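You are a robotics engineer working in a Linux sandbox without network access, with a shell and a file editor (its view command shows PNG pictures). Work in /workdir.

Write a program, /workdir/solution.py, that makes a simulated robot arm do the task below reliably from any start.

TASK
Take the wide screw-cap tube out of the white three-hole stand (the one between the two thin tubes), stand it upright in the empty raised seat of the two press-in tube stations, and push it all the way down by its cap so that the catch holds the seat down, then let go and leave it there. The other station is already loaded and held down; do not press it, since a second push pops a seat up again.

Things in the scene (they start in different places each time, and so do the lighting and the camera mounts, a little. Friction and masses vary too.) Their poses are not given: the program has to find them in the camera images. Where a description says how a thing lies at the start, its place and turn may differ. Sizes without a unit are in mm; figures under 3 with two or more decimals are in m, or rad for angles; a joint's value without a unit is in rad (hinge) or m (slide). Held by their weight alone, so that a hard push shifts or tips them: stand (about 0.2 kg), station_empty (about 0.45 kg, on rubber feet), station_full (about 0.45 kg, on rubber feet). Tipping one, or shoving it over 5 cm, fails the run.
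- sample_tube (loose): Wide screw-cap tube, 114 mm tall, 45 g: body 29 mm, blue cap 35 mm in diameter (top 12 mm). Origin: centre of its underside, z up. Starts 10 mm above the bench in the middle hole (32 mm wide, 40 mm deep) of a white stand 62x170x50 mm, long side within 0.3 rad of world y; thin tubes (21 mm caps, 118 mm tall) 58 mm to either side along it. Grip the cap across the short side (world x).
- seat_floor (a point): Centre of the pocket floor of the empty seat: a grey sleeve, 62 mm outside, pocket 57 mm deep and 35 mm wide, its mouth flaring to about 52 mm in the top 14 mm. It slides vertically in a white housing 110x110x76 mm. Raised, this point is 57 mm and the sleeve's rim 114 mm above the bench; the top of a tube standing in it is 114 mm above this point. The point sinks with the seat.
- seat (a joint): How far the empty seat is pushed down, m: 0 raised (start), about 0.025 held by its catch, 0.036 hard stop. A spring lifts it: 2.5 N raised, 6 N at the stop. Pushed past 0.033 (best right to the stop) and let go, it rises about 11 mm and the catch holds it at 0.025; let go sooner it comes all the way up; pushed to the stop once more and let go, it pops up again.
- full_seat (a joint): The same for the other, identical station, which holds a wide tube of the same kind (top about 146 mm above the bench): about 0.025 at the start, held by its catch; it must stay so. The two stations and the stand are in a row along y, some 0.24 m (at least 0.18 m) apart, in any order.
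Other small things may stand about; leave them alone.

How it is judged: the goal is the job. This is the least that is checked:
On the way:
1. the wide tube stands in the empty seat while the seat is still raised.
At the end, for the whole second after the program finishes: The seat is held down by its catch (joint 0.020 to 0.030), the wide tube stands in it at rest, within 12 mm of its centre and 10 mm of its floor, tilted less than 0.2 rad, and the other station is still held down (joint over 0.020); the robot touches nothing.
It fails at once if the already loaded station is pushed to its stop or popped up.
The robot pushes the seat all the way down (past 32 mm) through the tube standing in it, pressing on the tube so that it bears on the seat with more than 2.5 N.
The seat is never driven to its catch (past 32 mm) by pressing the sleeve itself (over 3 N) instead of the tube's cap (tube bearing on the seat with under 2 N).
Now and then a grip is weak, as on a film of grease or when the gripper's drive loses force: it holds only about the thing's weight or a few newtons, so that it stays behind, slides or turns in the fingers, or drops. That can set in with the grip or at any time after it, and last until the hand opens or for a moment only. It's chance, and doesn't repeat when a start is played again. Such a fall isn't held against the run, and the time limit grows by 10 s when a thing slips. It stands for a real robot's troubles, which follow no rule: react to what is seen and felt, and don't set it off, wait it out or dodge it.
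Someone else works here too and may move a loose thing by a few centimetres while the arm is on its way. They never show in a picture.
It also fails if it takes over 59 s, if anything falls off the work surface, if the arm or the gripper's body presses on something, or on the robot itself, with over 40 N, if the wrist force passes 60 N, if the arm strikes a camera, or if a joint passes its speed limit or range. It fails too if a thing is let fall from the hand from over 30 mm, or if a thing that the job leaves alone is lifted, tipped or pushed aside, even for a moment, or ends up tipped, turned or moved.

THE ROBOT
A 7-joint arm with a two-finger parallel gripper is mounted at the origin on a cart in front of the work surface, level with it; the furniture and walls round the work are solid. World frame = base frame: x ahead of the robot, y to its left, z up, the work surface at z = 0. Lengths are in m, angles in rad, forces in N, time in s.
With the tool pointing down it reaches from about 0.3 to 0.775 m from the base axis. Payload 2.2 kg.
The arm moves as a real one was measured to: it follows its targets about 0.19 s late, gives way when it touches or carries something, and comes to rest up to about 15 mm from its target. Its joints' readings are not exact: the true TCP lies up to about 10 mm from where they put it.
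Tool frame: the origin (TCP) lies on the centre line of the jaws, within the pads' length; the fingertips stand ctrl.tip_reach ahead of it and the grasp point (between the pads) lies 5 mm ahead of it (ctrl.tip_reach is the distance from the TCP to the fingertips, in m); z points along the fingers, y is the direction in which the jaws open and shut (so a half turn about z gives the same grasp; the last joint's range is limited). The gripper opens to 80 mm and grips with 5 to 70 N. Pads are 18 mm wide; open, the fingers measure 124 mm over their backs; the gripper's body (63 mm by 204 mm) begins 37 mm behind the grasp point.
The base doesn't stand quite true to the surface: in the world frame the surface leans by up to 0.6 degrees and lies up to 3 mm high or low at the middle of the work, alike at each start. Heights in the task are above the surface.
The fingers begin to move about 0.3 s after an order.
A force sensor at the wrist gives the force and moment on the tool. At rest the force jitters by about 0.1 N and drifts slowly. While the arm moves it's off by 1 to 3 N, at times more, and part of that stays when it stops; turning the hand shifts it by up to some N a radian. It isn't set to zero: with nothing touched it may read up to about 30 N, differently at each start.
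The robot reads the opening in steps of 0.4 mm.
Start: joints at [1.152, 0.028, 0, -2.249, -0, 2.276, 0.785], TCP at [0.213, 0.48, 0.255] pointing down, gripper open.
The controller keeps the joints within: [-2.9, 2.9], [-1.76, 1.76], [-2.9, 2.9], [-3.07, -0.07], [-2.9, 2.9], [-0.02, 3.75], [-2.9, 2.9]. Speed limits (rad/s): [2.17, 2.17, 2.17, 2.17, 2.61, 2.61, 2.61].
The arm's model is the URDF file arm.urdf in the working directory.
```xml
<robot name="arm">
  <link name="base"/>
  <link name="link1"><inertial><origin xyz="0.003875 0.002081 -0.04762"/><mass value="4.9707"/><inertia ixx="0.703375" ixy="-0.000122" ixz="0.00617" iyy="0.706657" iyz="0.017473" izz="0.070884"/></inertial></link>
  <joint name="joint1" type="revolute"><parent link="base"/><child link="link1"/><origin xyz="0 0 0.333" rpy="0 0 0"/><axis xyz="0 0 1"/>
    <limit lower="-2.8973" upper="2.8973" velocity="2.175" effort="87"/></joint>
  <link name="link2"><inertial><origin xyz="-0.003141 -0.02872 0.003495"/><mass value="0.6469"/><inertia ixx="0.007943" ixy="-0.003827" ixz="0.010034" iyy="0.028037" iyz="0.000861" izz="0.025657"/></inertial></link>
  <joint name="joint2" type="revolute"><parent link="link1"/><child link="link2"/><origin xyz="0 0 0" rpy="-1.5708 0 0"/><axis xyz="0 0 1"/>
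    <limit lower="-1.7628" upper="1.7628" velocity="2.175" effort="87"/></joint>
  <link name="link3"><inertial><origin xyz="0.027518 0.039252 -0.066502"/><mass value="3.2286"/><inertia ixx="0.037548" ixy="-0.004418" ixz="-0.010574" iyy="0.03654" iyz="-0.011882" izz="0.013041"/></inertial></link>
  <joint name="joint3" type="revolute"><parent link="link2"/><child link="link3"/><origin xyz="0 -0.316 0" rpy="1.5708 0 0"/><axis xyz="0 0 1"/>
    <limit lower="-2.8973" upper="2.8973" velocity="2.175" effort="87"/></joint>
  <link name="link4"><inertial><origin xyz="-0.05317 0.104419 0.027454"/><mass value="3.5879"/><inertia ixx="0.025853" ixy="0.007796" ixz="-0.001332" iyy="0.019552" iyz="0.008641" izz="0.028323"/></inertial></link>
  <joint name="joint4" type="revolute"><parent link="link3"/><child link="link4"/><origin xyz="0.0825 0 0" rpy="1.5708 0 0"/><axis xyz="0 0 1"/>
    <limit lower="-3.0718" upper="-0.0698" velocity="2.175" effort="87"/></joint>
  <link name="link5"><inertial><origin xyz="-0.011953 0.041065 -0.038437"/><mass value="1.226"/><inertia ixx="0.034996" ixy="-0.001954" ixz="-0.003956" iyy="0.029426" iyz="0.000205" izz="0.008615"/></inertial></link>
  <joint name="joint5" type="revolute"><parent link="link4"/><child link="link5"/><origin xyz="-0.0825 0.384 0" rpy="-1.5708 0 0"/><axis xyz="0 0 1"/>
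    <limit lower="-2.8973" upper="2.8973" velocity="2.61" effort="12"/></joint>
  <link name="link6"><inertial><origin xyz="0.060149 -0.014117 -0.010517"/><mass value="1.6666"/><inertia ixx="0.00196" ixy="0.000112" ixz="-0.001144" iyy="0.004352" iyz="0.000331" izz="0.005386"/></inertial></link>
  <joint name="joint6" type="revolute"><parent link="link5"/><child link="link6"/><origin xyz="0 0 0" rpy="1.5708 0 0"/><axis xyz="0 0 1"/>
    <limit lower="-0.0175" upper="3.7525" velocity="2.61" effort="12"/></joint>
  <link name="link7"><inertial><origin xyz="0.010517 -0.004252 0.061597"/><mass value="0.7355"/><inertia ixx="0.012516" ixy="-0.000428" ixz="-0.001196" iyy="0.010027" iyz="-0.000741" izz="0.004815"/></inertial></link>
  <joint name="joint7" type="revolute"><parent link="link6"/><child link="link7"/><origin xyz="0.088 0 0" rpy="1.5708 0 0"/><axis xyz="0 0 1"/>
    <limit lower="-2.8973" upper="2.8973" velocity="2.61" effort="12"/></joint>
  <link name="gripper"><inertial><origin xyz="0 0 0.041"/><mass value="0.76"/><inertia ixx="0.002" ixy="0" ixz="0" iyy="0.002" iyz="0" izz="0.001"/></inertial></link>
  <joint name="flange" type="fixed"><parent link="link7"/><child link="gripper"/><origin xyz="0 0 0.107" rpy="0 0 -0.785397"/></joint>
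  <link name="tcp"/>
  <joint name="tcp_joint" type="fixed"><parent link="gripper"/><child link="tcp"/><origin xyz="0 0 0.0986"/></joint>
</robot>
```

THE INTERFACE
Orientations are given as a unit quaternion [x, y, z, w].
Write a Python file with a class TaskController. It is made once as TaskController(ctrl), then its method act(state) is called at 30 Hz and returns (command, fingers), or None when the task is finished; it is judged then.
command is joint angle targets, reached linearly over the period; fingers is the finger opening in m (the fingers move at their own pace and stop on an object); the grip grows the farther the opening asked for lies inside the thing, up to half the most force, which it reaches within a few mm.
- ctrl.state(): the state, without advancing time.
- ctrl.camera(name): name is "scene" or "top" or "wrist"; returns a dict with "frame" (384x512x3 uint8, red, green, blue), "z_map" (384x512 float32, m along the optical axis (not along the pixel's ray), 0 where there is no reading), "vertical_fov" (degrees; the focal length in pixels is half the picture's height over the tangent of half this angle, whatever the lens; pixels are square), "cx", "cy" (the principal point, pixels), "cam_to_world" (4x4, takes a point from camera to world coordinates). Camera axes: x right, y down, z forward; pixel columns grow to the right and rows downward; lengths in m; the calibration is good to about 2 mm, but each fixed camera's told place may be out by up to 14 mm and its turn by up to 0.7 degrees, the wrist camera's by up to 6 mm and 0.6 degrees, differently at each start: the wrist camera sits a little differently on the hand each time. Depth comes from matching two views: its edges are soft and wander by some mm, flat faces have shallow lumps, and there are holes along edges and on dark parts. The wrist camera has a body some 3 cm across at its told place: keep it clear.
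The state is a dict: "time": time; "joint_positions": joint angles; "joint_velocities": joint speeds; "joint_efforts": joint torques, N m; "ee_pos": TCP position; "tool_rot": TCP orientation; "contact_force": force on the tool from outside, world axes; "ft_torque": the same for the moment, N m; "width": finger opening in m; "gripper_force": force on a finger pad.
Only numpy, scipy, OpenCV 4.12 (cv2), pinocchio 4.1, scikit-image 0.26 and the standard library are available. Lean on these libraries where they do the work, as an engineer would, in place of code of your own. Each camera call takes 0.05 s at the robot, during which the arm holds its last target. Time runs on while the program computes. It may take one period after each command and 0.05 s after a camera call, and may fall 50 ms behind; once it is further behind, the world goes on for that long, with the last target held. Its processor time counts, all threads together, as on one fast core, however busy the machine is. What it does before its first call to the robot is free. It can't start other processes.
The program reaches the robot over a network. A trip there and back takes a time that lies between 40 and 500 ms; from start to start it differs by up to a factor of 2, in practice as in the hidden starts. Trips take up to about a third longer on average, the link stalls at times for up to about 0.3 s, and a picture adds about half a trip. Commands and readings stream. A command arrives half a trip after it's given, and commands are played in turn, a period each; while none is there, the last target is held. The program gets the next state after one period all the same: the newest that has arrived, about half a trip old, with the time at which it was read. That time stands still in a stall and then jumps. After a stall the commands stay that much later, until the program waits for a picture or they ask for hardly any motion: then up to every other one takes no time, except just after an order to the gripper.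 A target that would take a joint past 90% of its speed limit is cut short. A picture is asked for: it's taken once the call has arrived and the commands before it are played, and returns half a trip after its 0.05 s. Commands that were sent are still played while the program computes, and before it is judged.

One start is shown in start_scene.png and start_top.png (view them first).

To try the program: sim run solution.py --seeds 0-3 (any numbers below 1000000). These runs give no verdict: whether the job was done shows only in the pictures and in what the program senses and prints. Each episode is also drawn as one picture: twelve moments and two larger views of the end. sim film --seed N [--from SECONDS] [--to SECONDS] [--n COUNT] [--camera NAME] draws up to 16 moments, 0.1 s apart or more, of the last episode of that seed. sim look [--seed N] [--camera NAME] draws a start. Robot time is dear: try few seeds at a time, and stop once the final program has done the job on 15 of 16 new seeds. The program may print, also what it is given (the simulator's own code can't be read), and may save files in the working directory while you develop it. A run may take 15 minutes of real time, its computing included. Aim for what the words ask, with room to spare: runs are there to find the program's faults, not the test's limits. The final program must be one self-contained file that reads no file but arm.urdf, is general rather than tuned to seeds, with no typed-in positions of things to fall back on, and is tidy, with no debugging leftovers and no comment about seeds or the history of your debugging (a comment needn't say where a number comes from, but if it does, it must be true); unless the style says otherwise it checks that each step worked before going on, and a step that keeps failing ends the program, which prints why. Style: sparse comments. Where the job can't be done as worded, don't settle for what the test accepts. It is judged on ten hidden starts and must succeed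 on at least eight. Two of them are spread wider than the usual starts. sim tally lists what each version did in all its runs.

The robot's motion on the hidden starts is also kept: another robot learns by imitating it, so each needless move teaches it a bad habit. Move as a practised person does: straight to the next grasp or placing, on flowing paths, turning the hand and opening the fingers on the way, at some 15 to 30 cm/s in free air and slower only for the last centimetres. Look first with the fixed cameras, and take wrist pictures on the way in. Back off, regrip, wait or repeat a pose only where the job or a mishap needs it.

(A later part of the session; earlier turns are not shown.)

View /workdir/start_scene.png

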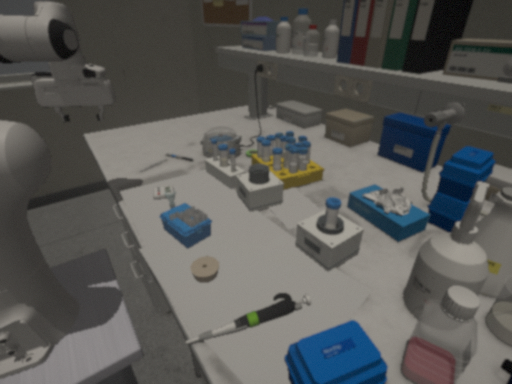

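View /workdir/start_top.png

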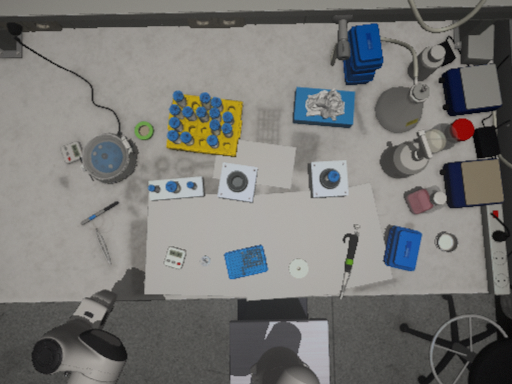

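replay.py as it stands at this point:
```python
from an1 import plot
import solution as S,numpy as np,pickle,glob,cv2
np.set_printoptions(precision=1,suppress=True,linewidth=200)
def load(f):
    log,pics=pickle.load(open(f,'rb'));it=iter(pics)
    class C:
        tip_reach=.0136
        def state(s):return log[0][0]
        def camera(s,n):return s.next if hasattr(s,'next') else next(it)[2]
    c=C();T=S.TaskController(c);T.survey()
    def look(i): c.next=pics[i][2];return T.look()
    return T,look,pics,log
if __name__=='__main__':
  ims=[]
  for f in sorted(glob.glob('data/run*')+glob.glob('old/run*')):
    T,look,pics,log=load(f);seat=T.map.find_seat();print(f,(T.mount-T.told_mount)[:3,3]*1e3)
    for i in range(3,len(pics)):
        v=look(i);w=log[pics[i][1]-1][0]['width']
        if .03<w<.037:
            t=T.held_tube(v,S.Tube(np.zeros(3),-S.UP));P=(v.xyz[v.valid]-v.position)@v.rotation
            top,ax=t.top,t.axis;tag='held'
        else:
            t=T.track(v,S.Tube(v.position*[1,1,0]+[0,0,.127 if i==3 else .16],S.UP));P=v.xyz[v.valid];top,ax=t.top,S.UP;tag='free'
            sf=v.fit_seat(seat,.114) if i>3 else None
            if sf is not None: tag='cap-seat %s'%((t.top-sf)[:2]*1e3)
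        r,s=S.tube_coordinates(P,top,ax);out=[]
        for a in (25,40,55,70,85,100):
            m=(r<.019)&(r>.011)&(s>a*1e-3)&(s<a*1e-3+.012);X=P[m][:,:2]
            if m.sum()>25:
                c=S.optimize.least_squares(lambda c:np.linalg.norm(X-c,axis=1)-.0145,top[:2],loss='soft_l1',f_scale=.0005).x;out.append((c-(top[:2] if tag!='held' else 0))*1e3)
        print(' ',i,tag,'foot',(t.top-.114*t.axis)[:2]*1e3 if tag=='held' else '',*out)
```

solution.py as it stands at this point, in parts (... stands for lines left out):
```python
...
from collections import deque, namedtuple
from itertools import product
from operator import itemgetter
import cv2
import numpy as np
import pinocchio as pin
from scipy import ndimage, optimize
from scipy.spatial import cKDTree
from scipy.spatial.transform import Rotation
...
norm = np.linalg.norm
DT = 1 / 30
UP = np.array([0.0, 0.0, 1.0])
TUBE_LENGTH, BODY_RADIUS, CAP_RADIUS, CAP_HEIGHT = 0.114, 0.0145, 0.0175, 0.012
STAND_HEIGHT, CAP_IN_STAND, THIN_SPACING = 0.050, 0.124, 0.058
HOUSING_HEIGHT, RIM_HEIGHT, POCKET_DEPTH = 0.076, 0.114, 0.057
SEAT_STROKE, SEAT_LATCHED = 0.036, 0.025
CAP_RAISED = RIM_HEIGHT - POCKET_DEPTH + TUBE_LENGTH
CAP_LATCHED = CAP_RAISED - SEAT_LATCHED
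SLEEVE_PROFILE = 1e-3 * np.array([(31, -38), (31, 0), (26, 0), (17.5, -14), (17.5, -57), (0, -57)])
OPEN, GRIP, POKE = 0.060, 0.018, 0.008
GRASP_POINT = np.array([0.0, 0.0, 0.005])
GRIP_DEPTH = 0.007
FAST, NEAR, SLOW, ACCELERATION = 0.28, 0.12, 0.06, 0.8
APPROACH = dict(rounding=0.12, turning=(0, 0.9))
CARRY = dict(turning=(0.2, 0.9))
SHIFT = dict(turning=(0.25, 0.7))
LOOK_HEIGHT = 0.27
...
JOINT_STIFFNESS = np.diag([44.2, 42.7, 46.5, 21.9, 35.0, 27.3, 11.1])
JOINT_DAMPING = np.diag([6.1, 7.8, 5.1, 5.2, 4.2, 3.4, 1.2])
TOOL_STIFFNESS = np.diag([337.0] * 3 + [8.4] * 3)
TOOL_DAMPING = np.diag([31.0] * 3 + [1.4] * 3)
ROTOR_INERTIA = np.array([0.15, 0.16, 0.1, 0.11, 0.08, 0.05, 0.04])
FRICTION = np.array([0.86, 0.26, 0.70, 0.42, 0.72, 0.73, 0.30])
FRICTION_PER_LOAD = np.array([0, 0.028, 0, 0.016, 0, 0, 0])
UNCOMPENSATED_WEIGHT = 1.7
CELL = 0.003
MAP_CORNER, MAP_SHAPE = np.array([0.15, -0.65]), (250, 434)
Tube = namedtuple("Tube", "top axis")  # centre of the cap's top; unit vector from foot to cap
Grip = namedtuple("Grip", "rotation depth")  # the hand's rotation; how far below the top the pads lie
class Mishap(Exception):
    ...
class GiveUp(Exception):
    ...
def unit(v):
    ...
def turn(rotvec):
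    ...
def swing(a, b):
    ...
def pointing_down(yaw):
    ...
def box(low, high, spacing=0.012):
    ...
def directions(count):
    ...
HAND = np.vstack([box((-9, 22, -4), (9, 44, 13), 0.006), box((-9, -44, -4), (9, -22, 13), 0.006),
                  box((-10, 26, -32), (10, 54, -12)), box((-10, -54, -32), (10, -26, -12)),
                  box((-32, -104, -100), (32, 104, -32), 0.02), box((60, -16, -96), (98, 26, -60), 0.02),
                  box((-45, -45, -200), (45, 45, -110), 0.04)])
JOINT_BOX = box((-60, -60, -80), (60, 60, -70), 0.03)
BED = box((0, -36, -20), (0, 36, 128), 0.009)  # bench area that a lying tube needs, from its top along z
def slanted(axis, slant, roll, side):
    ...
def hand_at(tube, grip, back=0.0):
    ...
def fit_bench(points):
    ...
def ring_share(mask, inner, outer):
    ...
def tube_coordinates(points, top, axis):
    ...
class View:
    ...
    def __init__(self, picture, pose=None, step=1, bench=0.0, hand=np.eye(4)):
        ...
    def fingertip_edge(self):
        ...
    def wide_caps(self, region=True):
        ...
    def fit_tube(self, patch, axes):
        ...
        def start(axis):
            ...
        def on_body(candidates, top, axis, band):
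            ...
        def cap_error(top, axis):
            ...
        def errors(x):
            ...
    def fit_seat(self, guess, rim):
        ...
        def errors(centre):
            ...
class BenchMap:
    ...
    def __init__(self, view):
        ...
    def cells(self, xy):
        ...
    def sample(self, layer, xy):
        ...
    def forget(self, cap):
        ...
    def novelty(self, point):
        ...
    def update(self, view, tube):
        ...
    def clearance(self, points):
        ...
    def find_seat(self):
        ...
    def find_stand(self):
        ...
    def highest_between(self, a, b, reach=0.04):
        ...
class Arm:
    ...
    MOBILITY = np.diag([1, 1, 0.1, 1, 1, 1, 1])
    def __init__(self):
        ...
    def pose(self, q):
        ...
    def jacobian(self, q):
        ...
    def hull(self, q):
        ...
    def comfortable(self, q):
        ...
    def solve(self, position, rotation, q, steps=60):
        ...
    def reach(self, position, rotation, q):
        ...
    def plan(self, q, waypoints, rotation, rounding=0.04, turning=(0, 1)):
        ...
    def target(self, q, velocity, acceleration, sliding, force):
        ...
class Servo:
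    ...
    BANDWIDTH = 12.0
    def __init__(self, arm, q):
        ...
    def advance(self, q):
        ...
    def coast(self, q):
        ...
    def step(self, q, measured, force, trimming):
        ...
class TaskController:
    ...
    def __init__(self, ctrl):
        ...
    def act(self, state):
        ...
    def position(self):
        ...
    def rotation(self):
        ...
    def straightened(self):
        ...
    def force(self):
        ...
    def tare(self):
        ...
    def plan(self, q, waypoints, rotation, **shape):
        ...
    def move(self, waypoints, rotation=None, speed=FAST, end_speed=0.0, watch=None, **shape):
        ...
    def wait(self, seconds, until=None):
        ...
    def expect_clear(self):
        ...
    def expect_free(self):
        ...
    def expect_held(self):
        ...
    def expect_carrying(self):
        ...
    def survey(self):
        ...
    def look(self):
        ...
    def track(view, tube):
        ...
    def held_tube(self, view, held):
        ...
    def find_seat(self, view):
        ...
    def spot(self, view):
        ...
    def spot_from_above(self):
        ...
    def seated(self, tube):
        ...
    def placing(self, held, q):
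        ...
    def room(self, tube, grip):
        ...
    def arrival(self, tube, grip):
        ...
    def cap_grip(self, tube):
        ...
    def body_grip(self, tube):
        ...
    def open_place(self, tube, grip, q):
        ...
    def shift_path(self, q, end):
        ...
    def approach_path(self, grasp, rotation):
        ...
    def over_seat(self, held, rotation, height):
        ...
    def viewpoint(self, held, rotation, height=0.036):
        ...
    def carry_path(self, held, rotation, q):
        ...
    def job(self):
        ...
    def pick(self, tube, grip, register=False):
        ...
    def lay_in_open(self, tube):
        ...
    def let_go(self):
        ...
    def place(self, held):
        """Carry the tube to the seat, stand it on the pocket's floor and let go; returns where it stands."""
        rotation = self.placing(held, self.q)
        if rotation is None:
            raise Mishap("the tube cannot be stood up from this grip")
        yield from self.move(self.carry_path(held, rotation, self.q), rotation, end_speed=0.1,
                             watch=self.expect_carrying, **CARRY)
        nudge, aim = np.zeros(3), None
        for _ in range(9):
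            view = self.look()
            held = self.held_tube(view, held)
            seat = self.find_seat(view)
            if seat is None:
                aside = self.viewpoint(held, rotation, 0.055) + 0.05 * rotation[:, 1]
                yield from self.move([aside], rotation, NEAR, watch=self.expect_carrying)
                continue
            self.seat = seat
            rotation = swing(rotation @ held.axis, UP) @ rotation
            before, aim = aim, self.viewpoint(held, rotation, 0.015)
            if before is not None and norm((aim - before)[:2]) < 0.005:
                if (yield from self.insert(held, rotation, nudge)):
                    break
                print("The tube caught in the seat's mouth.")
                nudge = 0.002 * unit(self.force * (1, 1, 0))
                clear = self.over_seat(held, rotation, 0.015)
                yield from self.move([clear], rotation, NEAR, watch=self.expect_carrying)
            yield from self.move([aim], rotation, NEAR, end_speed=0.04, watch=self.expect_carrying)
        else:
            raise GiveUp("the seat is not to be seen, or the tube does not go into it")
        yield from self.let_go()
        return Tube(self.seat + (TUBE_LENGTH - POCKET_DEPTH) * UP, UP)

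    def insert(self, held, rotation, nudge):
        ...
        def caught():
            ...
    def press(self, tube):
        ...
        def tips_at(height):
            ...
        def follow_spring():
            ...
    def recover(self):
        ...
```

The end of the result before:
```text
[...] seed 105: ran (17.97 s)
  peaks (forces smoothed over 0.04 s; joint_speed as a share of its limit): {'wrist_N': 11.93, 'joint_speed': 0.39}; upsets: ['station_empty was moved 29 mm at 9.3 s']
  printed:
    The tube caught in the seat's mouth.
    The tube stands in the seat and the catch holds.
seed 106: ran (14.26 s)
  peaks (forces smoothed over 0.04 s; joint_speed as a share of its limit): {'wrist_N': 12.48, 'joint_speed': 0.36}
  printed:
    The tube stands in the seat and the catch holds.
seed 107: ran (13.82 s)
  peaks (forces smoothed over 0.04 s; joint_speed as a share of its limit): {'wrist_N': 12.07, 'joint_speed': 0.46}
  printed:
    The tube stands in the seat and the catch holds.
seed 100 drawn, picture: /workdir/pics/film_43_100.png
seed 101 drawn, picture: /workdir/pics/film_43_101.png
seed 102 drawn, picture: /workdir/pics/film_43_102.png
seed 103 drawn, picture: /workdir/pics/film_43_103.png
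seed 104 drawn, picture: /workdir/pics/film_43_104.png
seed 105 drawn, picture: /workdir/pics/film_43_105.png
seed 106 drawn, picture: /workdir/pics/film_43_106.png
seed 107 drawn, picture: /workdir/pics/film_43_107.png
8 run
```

```bash
cd /workdir; sim film --seed 105 --from 8.0 --to 12.5 --n 16 --camera wrist
```

View /workdir/pics/film_43_105.png

```text
picture: /workdir/pics/part_1_105.png
```

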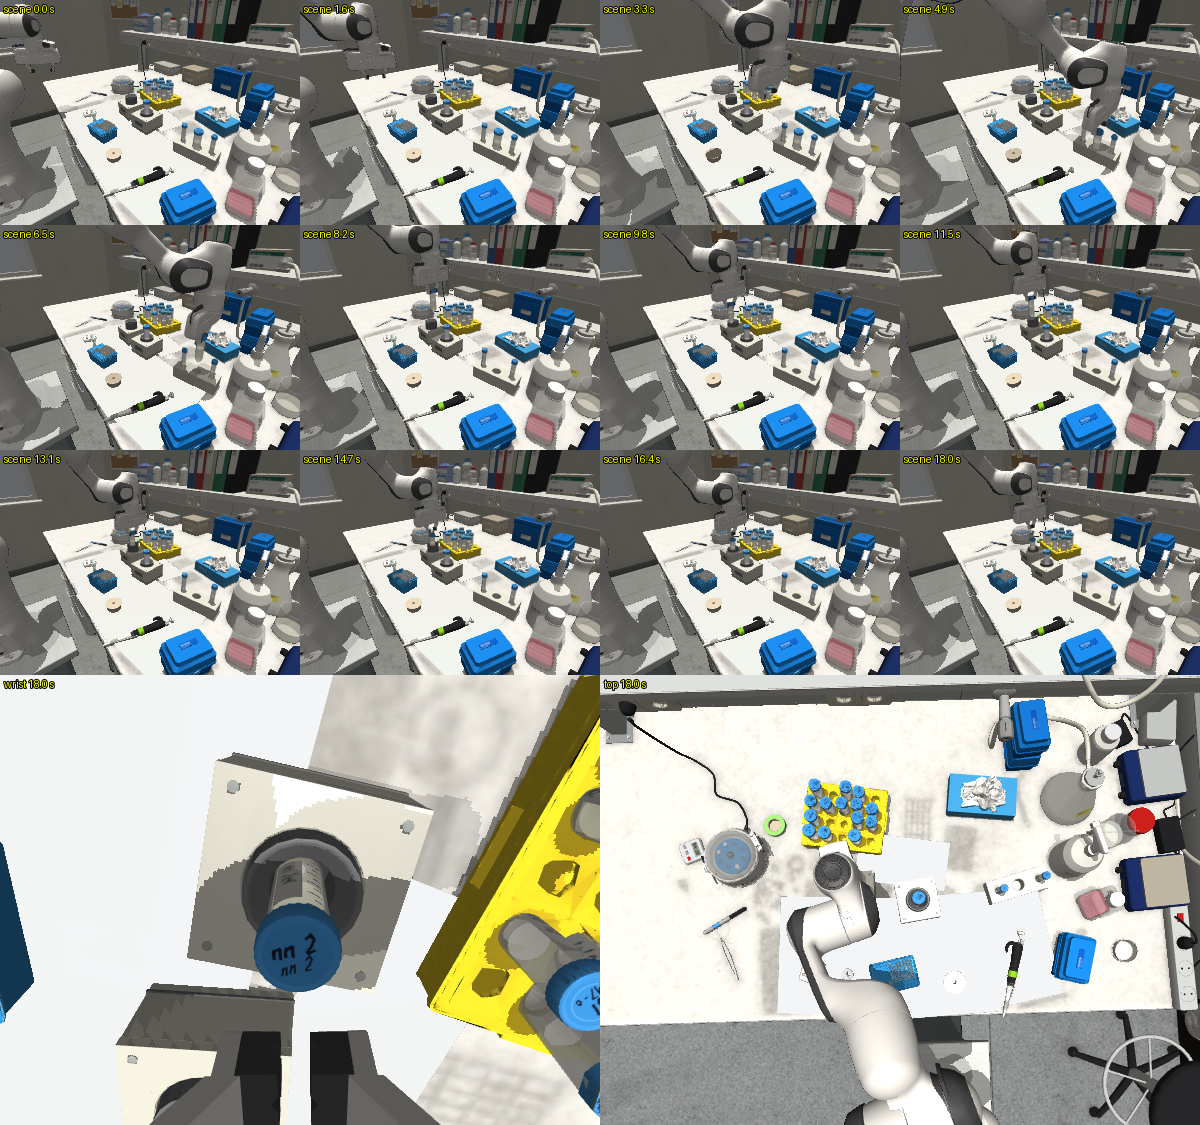

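View /workdir/pics/part_1_105.png

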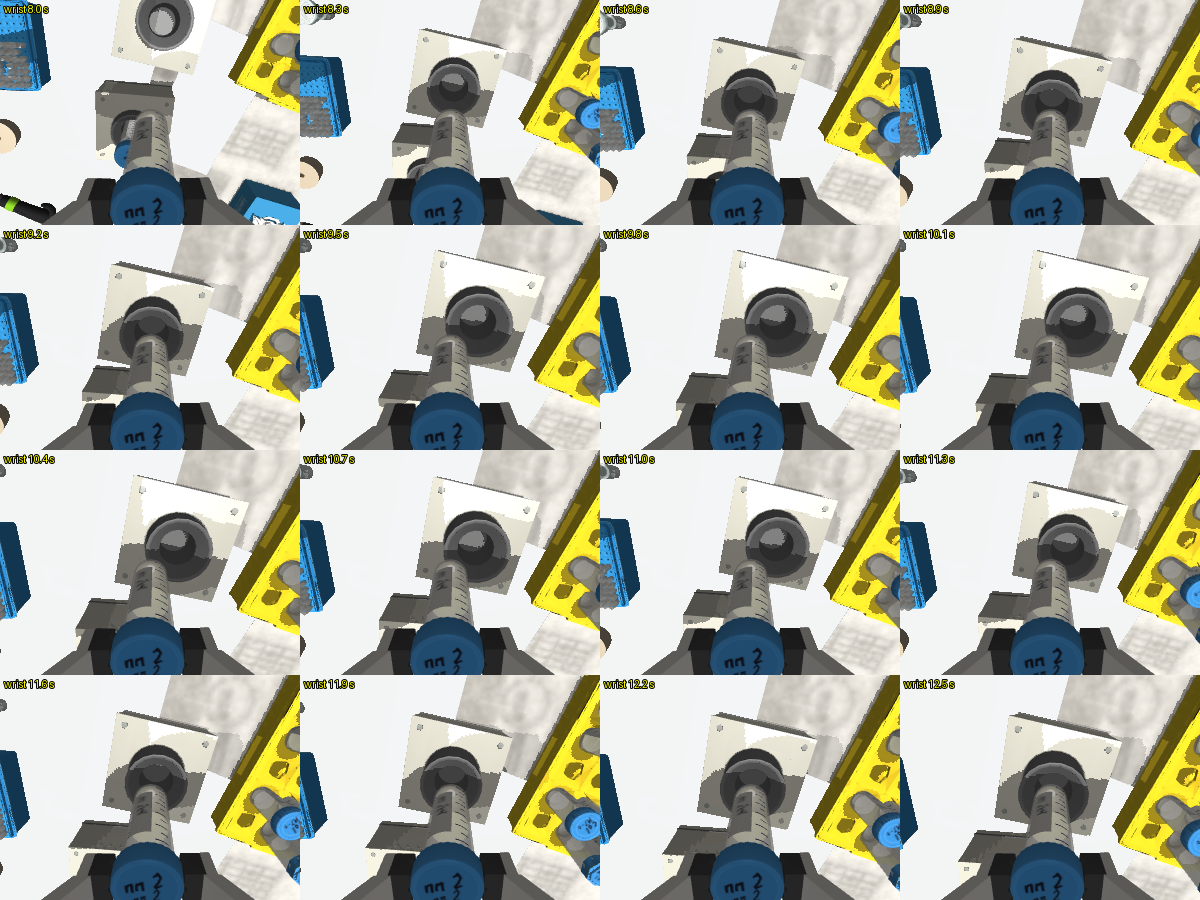

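```bash
cd /workdir; python3 - <<'E'
s=open('solution.py').read()
a='''            if before is not None and norm((aim - before)[:2]) < 0.005:
                if (yield from self.insert(held, rotation, nudge)):
                    break
                print('''
b='''            if before is None or norm((aim - before)[:2]) > 0.005:
                nudge = np.zeros(3)
            elif (yield from self.insert(held, rotation, nudge)):
                break
            else:
                print('''
assert a in s
open('solution.py','w').write(s.replace(a,b))
E
python3 -c "import solution" && sim run solution.py --seeds 200-207 | grep -v drawn
```

```text
seed 200: ran (15.12 s)
  peaks (forces smoothed over 0.04 s; joint_speed as a share of its limit): {'wrist_N': 13.58, 'joint_speed': 0.41}
  printed:
    The tube stands in the seat and the catch holds.
seed 201: ran (14.1 s)
  peaks (forces smoothed over 0.04 s; joint_speed as a share of its limit): {'wrist_N': 12.66, 'joint_speed': 0.33}
  printed:
    The tube stands in the seat and the catch holds.
seed 202: ran (14.12 s, 0.05 s of it while the program computed)
  peaks (forces smoothed over 0.04 s; joint_speed as a share of its limit): {'wrist_N': 12.98, 'joint_speed': 0.4}
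  printed:
    The tube stands in the seat and the catch holds.
seed 203: ran (14.32 s)
  peaks (forces smoothed over 0.04 s; joint_speed as a share of its limit): {'wrist_N': 14.36, 'joint_speed': 0.28}
  printed:
    The tube stands in the seat and the catch holds.
seed 204: ran (15.7 s)
  peaks (forces smoothed over 0.04 s; joint_speed as a share of its limit): {'wrist_N': 11.84, 'joint_speed': 0.31}
  printed:
    The tube stands in the seat and the catch holds.
seed 205: ran (21.27 s)
  peaks (forces smoothed over 0.04 s; joint_speed as a share of its limit): {'wrist_N': 12.28, 'joint_speed': 0.39}; upsets: ['station_empty was moved 21 mm at 12.0 s']
  printed:
    Mishap at 5.3 s: the tube slipped out of the fingers.
    The tube caught in the seat's mouth.
    The tube stands in the seat and the catch holds.
seed 206: ran (15.72 s)
  peaks (forces smoothed over 0.04 s; joint_speed as a share of its limit): {'wrist_N': 11.82, 'joint_speed': 0.43}
  printed:
    The tube stands in the seat and the catch holds.
seed 207: ran (14.02 s, 0.06 s of it while the program computed)
  peaks (forces smoothed over 0.04 s; joint_speed as a share of its limit): {'wrist_N': 12.62, 'joint_speed': 0.45}; upsets: ['station_empty was moved 16 mm at 3.2 s']
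  printed:
    The tube stands in the seat and the catch holds.
8 run
```

```bash
cd /workdir; sim run solution.py --seeds 208-215 | grep -v drawn; python3 -c "
import cv2,glob,numpy as np
fs=sorted(glob.glob('pics/film_*_2[01][0-9].png'),key=lambda f:f[-7:]);print(len(fs))
ims=[]
for f in fs:
    i=cv2.imread(f);a=cv2.resize(i[675:,:600],(240,180));b=cv2.resize(i[450:675,900:][60:190,60:233],(240,180),interpolation=cv2.INTER_CUBIC);im=np.hstack([a,b]);cv2.putText(im,f[-7:-4],(5,35),0,.6,(0,0,255),2);ims.append(im)
cv2.imwrite('m.png',np.vstack([np.hstack(ims[k:k+4]) for k in range(0,16,4)]))"; sim tally | tail -15
```

View /workdir/m.png

```text
seed 208: ran (14.57 s)
  peaks (forces smoothed over 0.04 s; joint_speed as a share of its limit): {'wrist_N': 15.15, 'joint_speed': 0.39}
  printed:
    The tube stands in the seat and the catch holds.
seed 209: ran (14.02 s, 0.06 s of it while the program computed)
  peaks (forces smoothed over 0.04 s; joint_speed as a share of its limit): {'wrist_N': 11.96, 'joint_speed': 0.34}
  printed:
    The tube stands in the seat and the catch holds.
seed 210: ran (17.9 s)
  peaks (forces smoothed over 0.04 s; joint_speed as a share of its limit): {'wrist_N': 11.63, 'joint_speed': 0.47}; upsets: ['station_empty was moved 23 mm at 9.3 s']
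  printed:
    The tube caught in the seat's mouth.
    The tube stands in the seat and the catch holds.
seed 211: ran (17.35 s)
  peaks (forces smoothed over 0.04 s; joint_speed as a share of its limit): {'wrist_N': 12.32, 'joint_speed': 0.38}; upsets: ['station_empty was moved 22 mm at 8.7 s']
  printed:
    The tube caught in the seat's mouth.
    The tube stands in the seat and the catch holds.
seed 212: ran (13.53 s)
  peaks (forces smoothed over 0.04 s; joint_speed as a share of its limit): {'wrist_N': 12.3, 'joint_speed': 0.44}
  printed:
    The tube stands in the seat and the catch holds.
seed 213: ran (13.99 s)
  peaks (forces smoothed over 0.04 s; joint_speed as a share of its limit): {'wrist_N': 12.18, 'joint_speed': 0.35}
  printed:
    The tube stands in the seat and the catch holds.
seed 214: ran (14.39 s)
  peaks (forces smoothed over 0.04 s; joint_speed as a share of its limit): {'wrist_N': 13.23, 'joint_speed': 0.41}; upsets: ['station_empty was moved 24 mm at 3.4 s']
  printed:
    The tube stands in the seat and the catch holds.
seed 215: ran (13.99 s, 0.11 s of it while the program computed)
  peaks (forces smoothed over 0.04 s; joint_speed as a share of its limit): {'wrist_N': 13.08, 'joint_speed': 0.31}; upsets: ['station_empty was moved 25 mm at 3.1 s']
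  printed:
    The tube stands in the seat and the catch holds.
8 run
16
versions 1-3: 10 runs
version 4, dbg.py: 4 runs, on seeds 1-4; peak wrist force 14 N, highest fall 0 mm, largest shift of a thing to be left alone 1 mm
version 5, dbg.py: 6 runs, on seeds 5-10; peak wrist force 16 N, highest fall 0 mm, largest shift of a thing to be left alone 0 mm
version 6, drop.py: 3 runs, on seeds 5-7; peak wrist force 13 N, highest fall 143 mm, largest shift of a thing to be left alone 0 mm
version 7, drop.py: 3 runs, on seeds 5,7-8; peak wrist force 0 N, highest fall 0 mm, largest shift of a thing to be left alone 0 mm
version 8, drop.py: 3 runs, on seeds 5,7-8; peak wrist force 13 N, highest fall 127 mm, largest shift of a thing to be left alone 3 mm
version 9, drop.py: 2 runs, on seeds 5,7; peak wrist force 22 N, highest fall 116 mm, largest shift of a thing to be left alone 10 mm
version 10, drop.py: 1 runs, on seeds 11; peak wrist force 2 N, highest fall 2 mm, largest shift of a thing to be left alone 0 mm
version 11, drop.py: 1 runs, on seeds 12; peak wrist force 12 N, highest fall 45 mm, largest shift of a thing to be left alone 1 mm
version 12, drop.py: 1 runs, on seeds 5; peak wrist force 13 N, highest fall 114 mm, largest shift of a thing to be left alone 0 mm
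version 13, drop.py: 1 runs, on seeds 11; peak wrist force 14 N, highest fall 2 mm, largest shift of a thing to be left alone 0 mm
version 14, solution.py: 8 runs, on seeds 100-107; peak wrist force 15 N, highest fall 0 mm, largest shift of a thing to be left alone 2 mm
version 15, solution.py as it stands: 16 runs, on seeds 200-215; peak wrist force 15 N, highest fall 0 mm, largest shift of a thing to be left alone 2 mm
```

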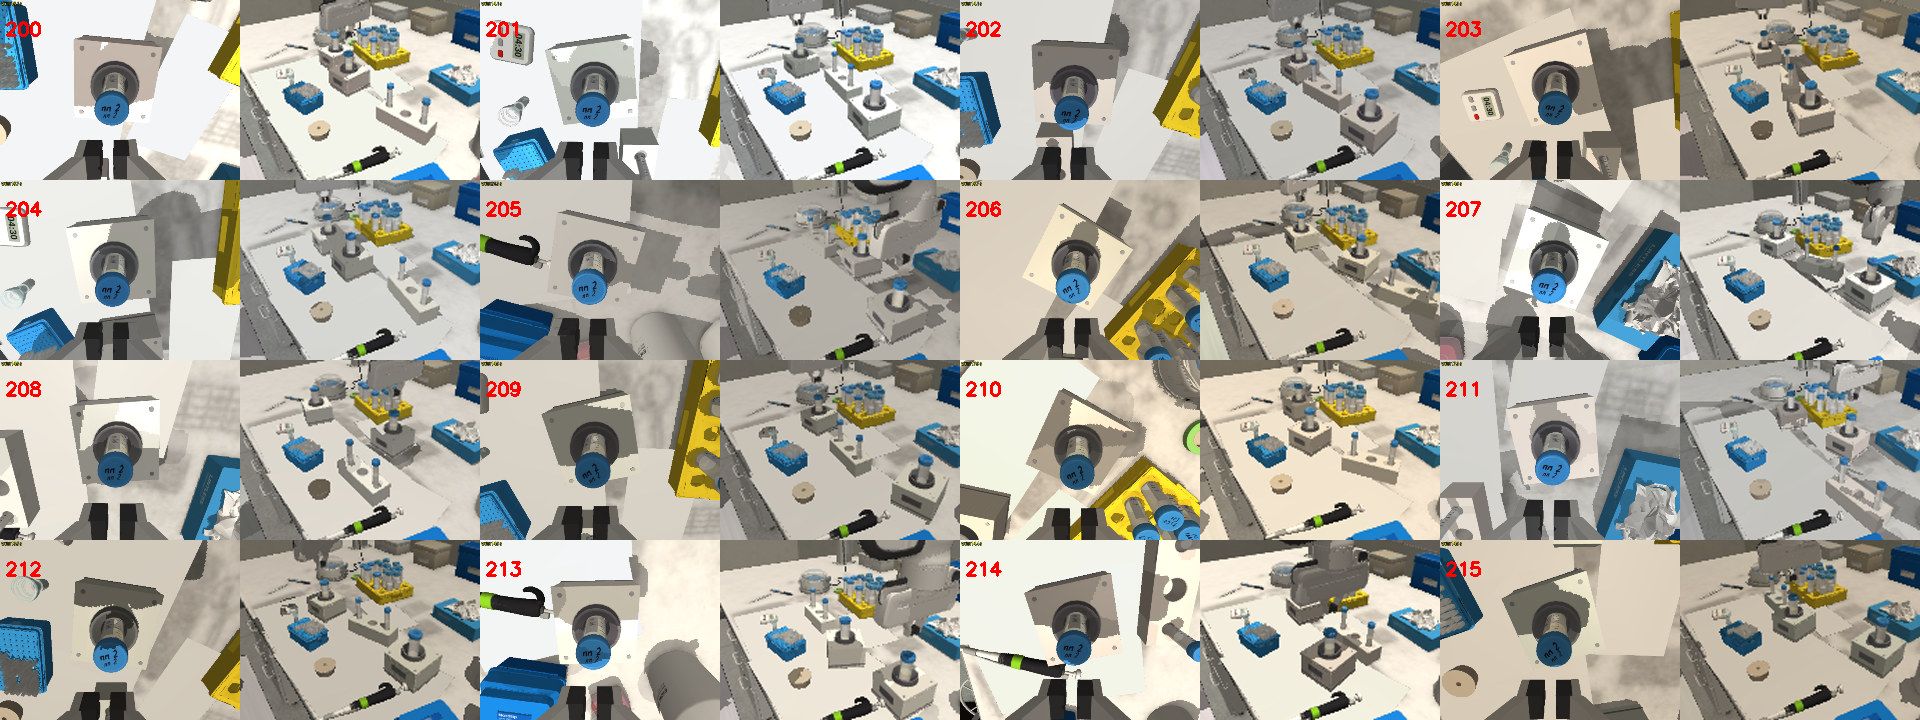

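```bash
cd /workdir; mkdir -p dev; for f in *.py m.png m2.png a.png a2.png data old; do [ "$f" != solution.py ] && mv "$f" dev/; done; rm -rf __pycache__; ls; grep -nE "open\(|pickle|seed|debug" solution.py; python3 -c "import solution; solution.Arm()"; sim tally | tail -1
```

```text
arm.urdf
dev
pics
solution.py
start_scene.png
start_top.png
813:                        yield from self.lay_in_open(tube)
854:    def lay_in_open(self, tube):
version 15, solution.py as it stands: 16 runs, on seeds 200-215; peak wrist force 15 N, highest fall 0 mm, largest shift of a thing to be left alone 2 mm
```

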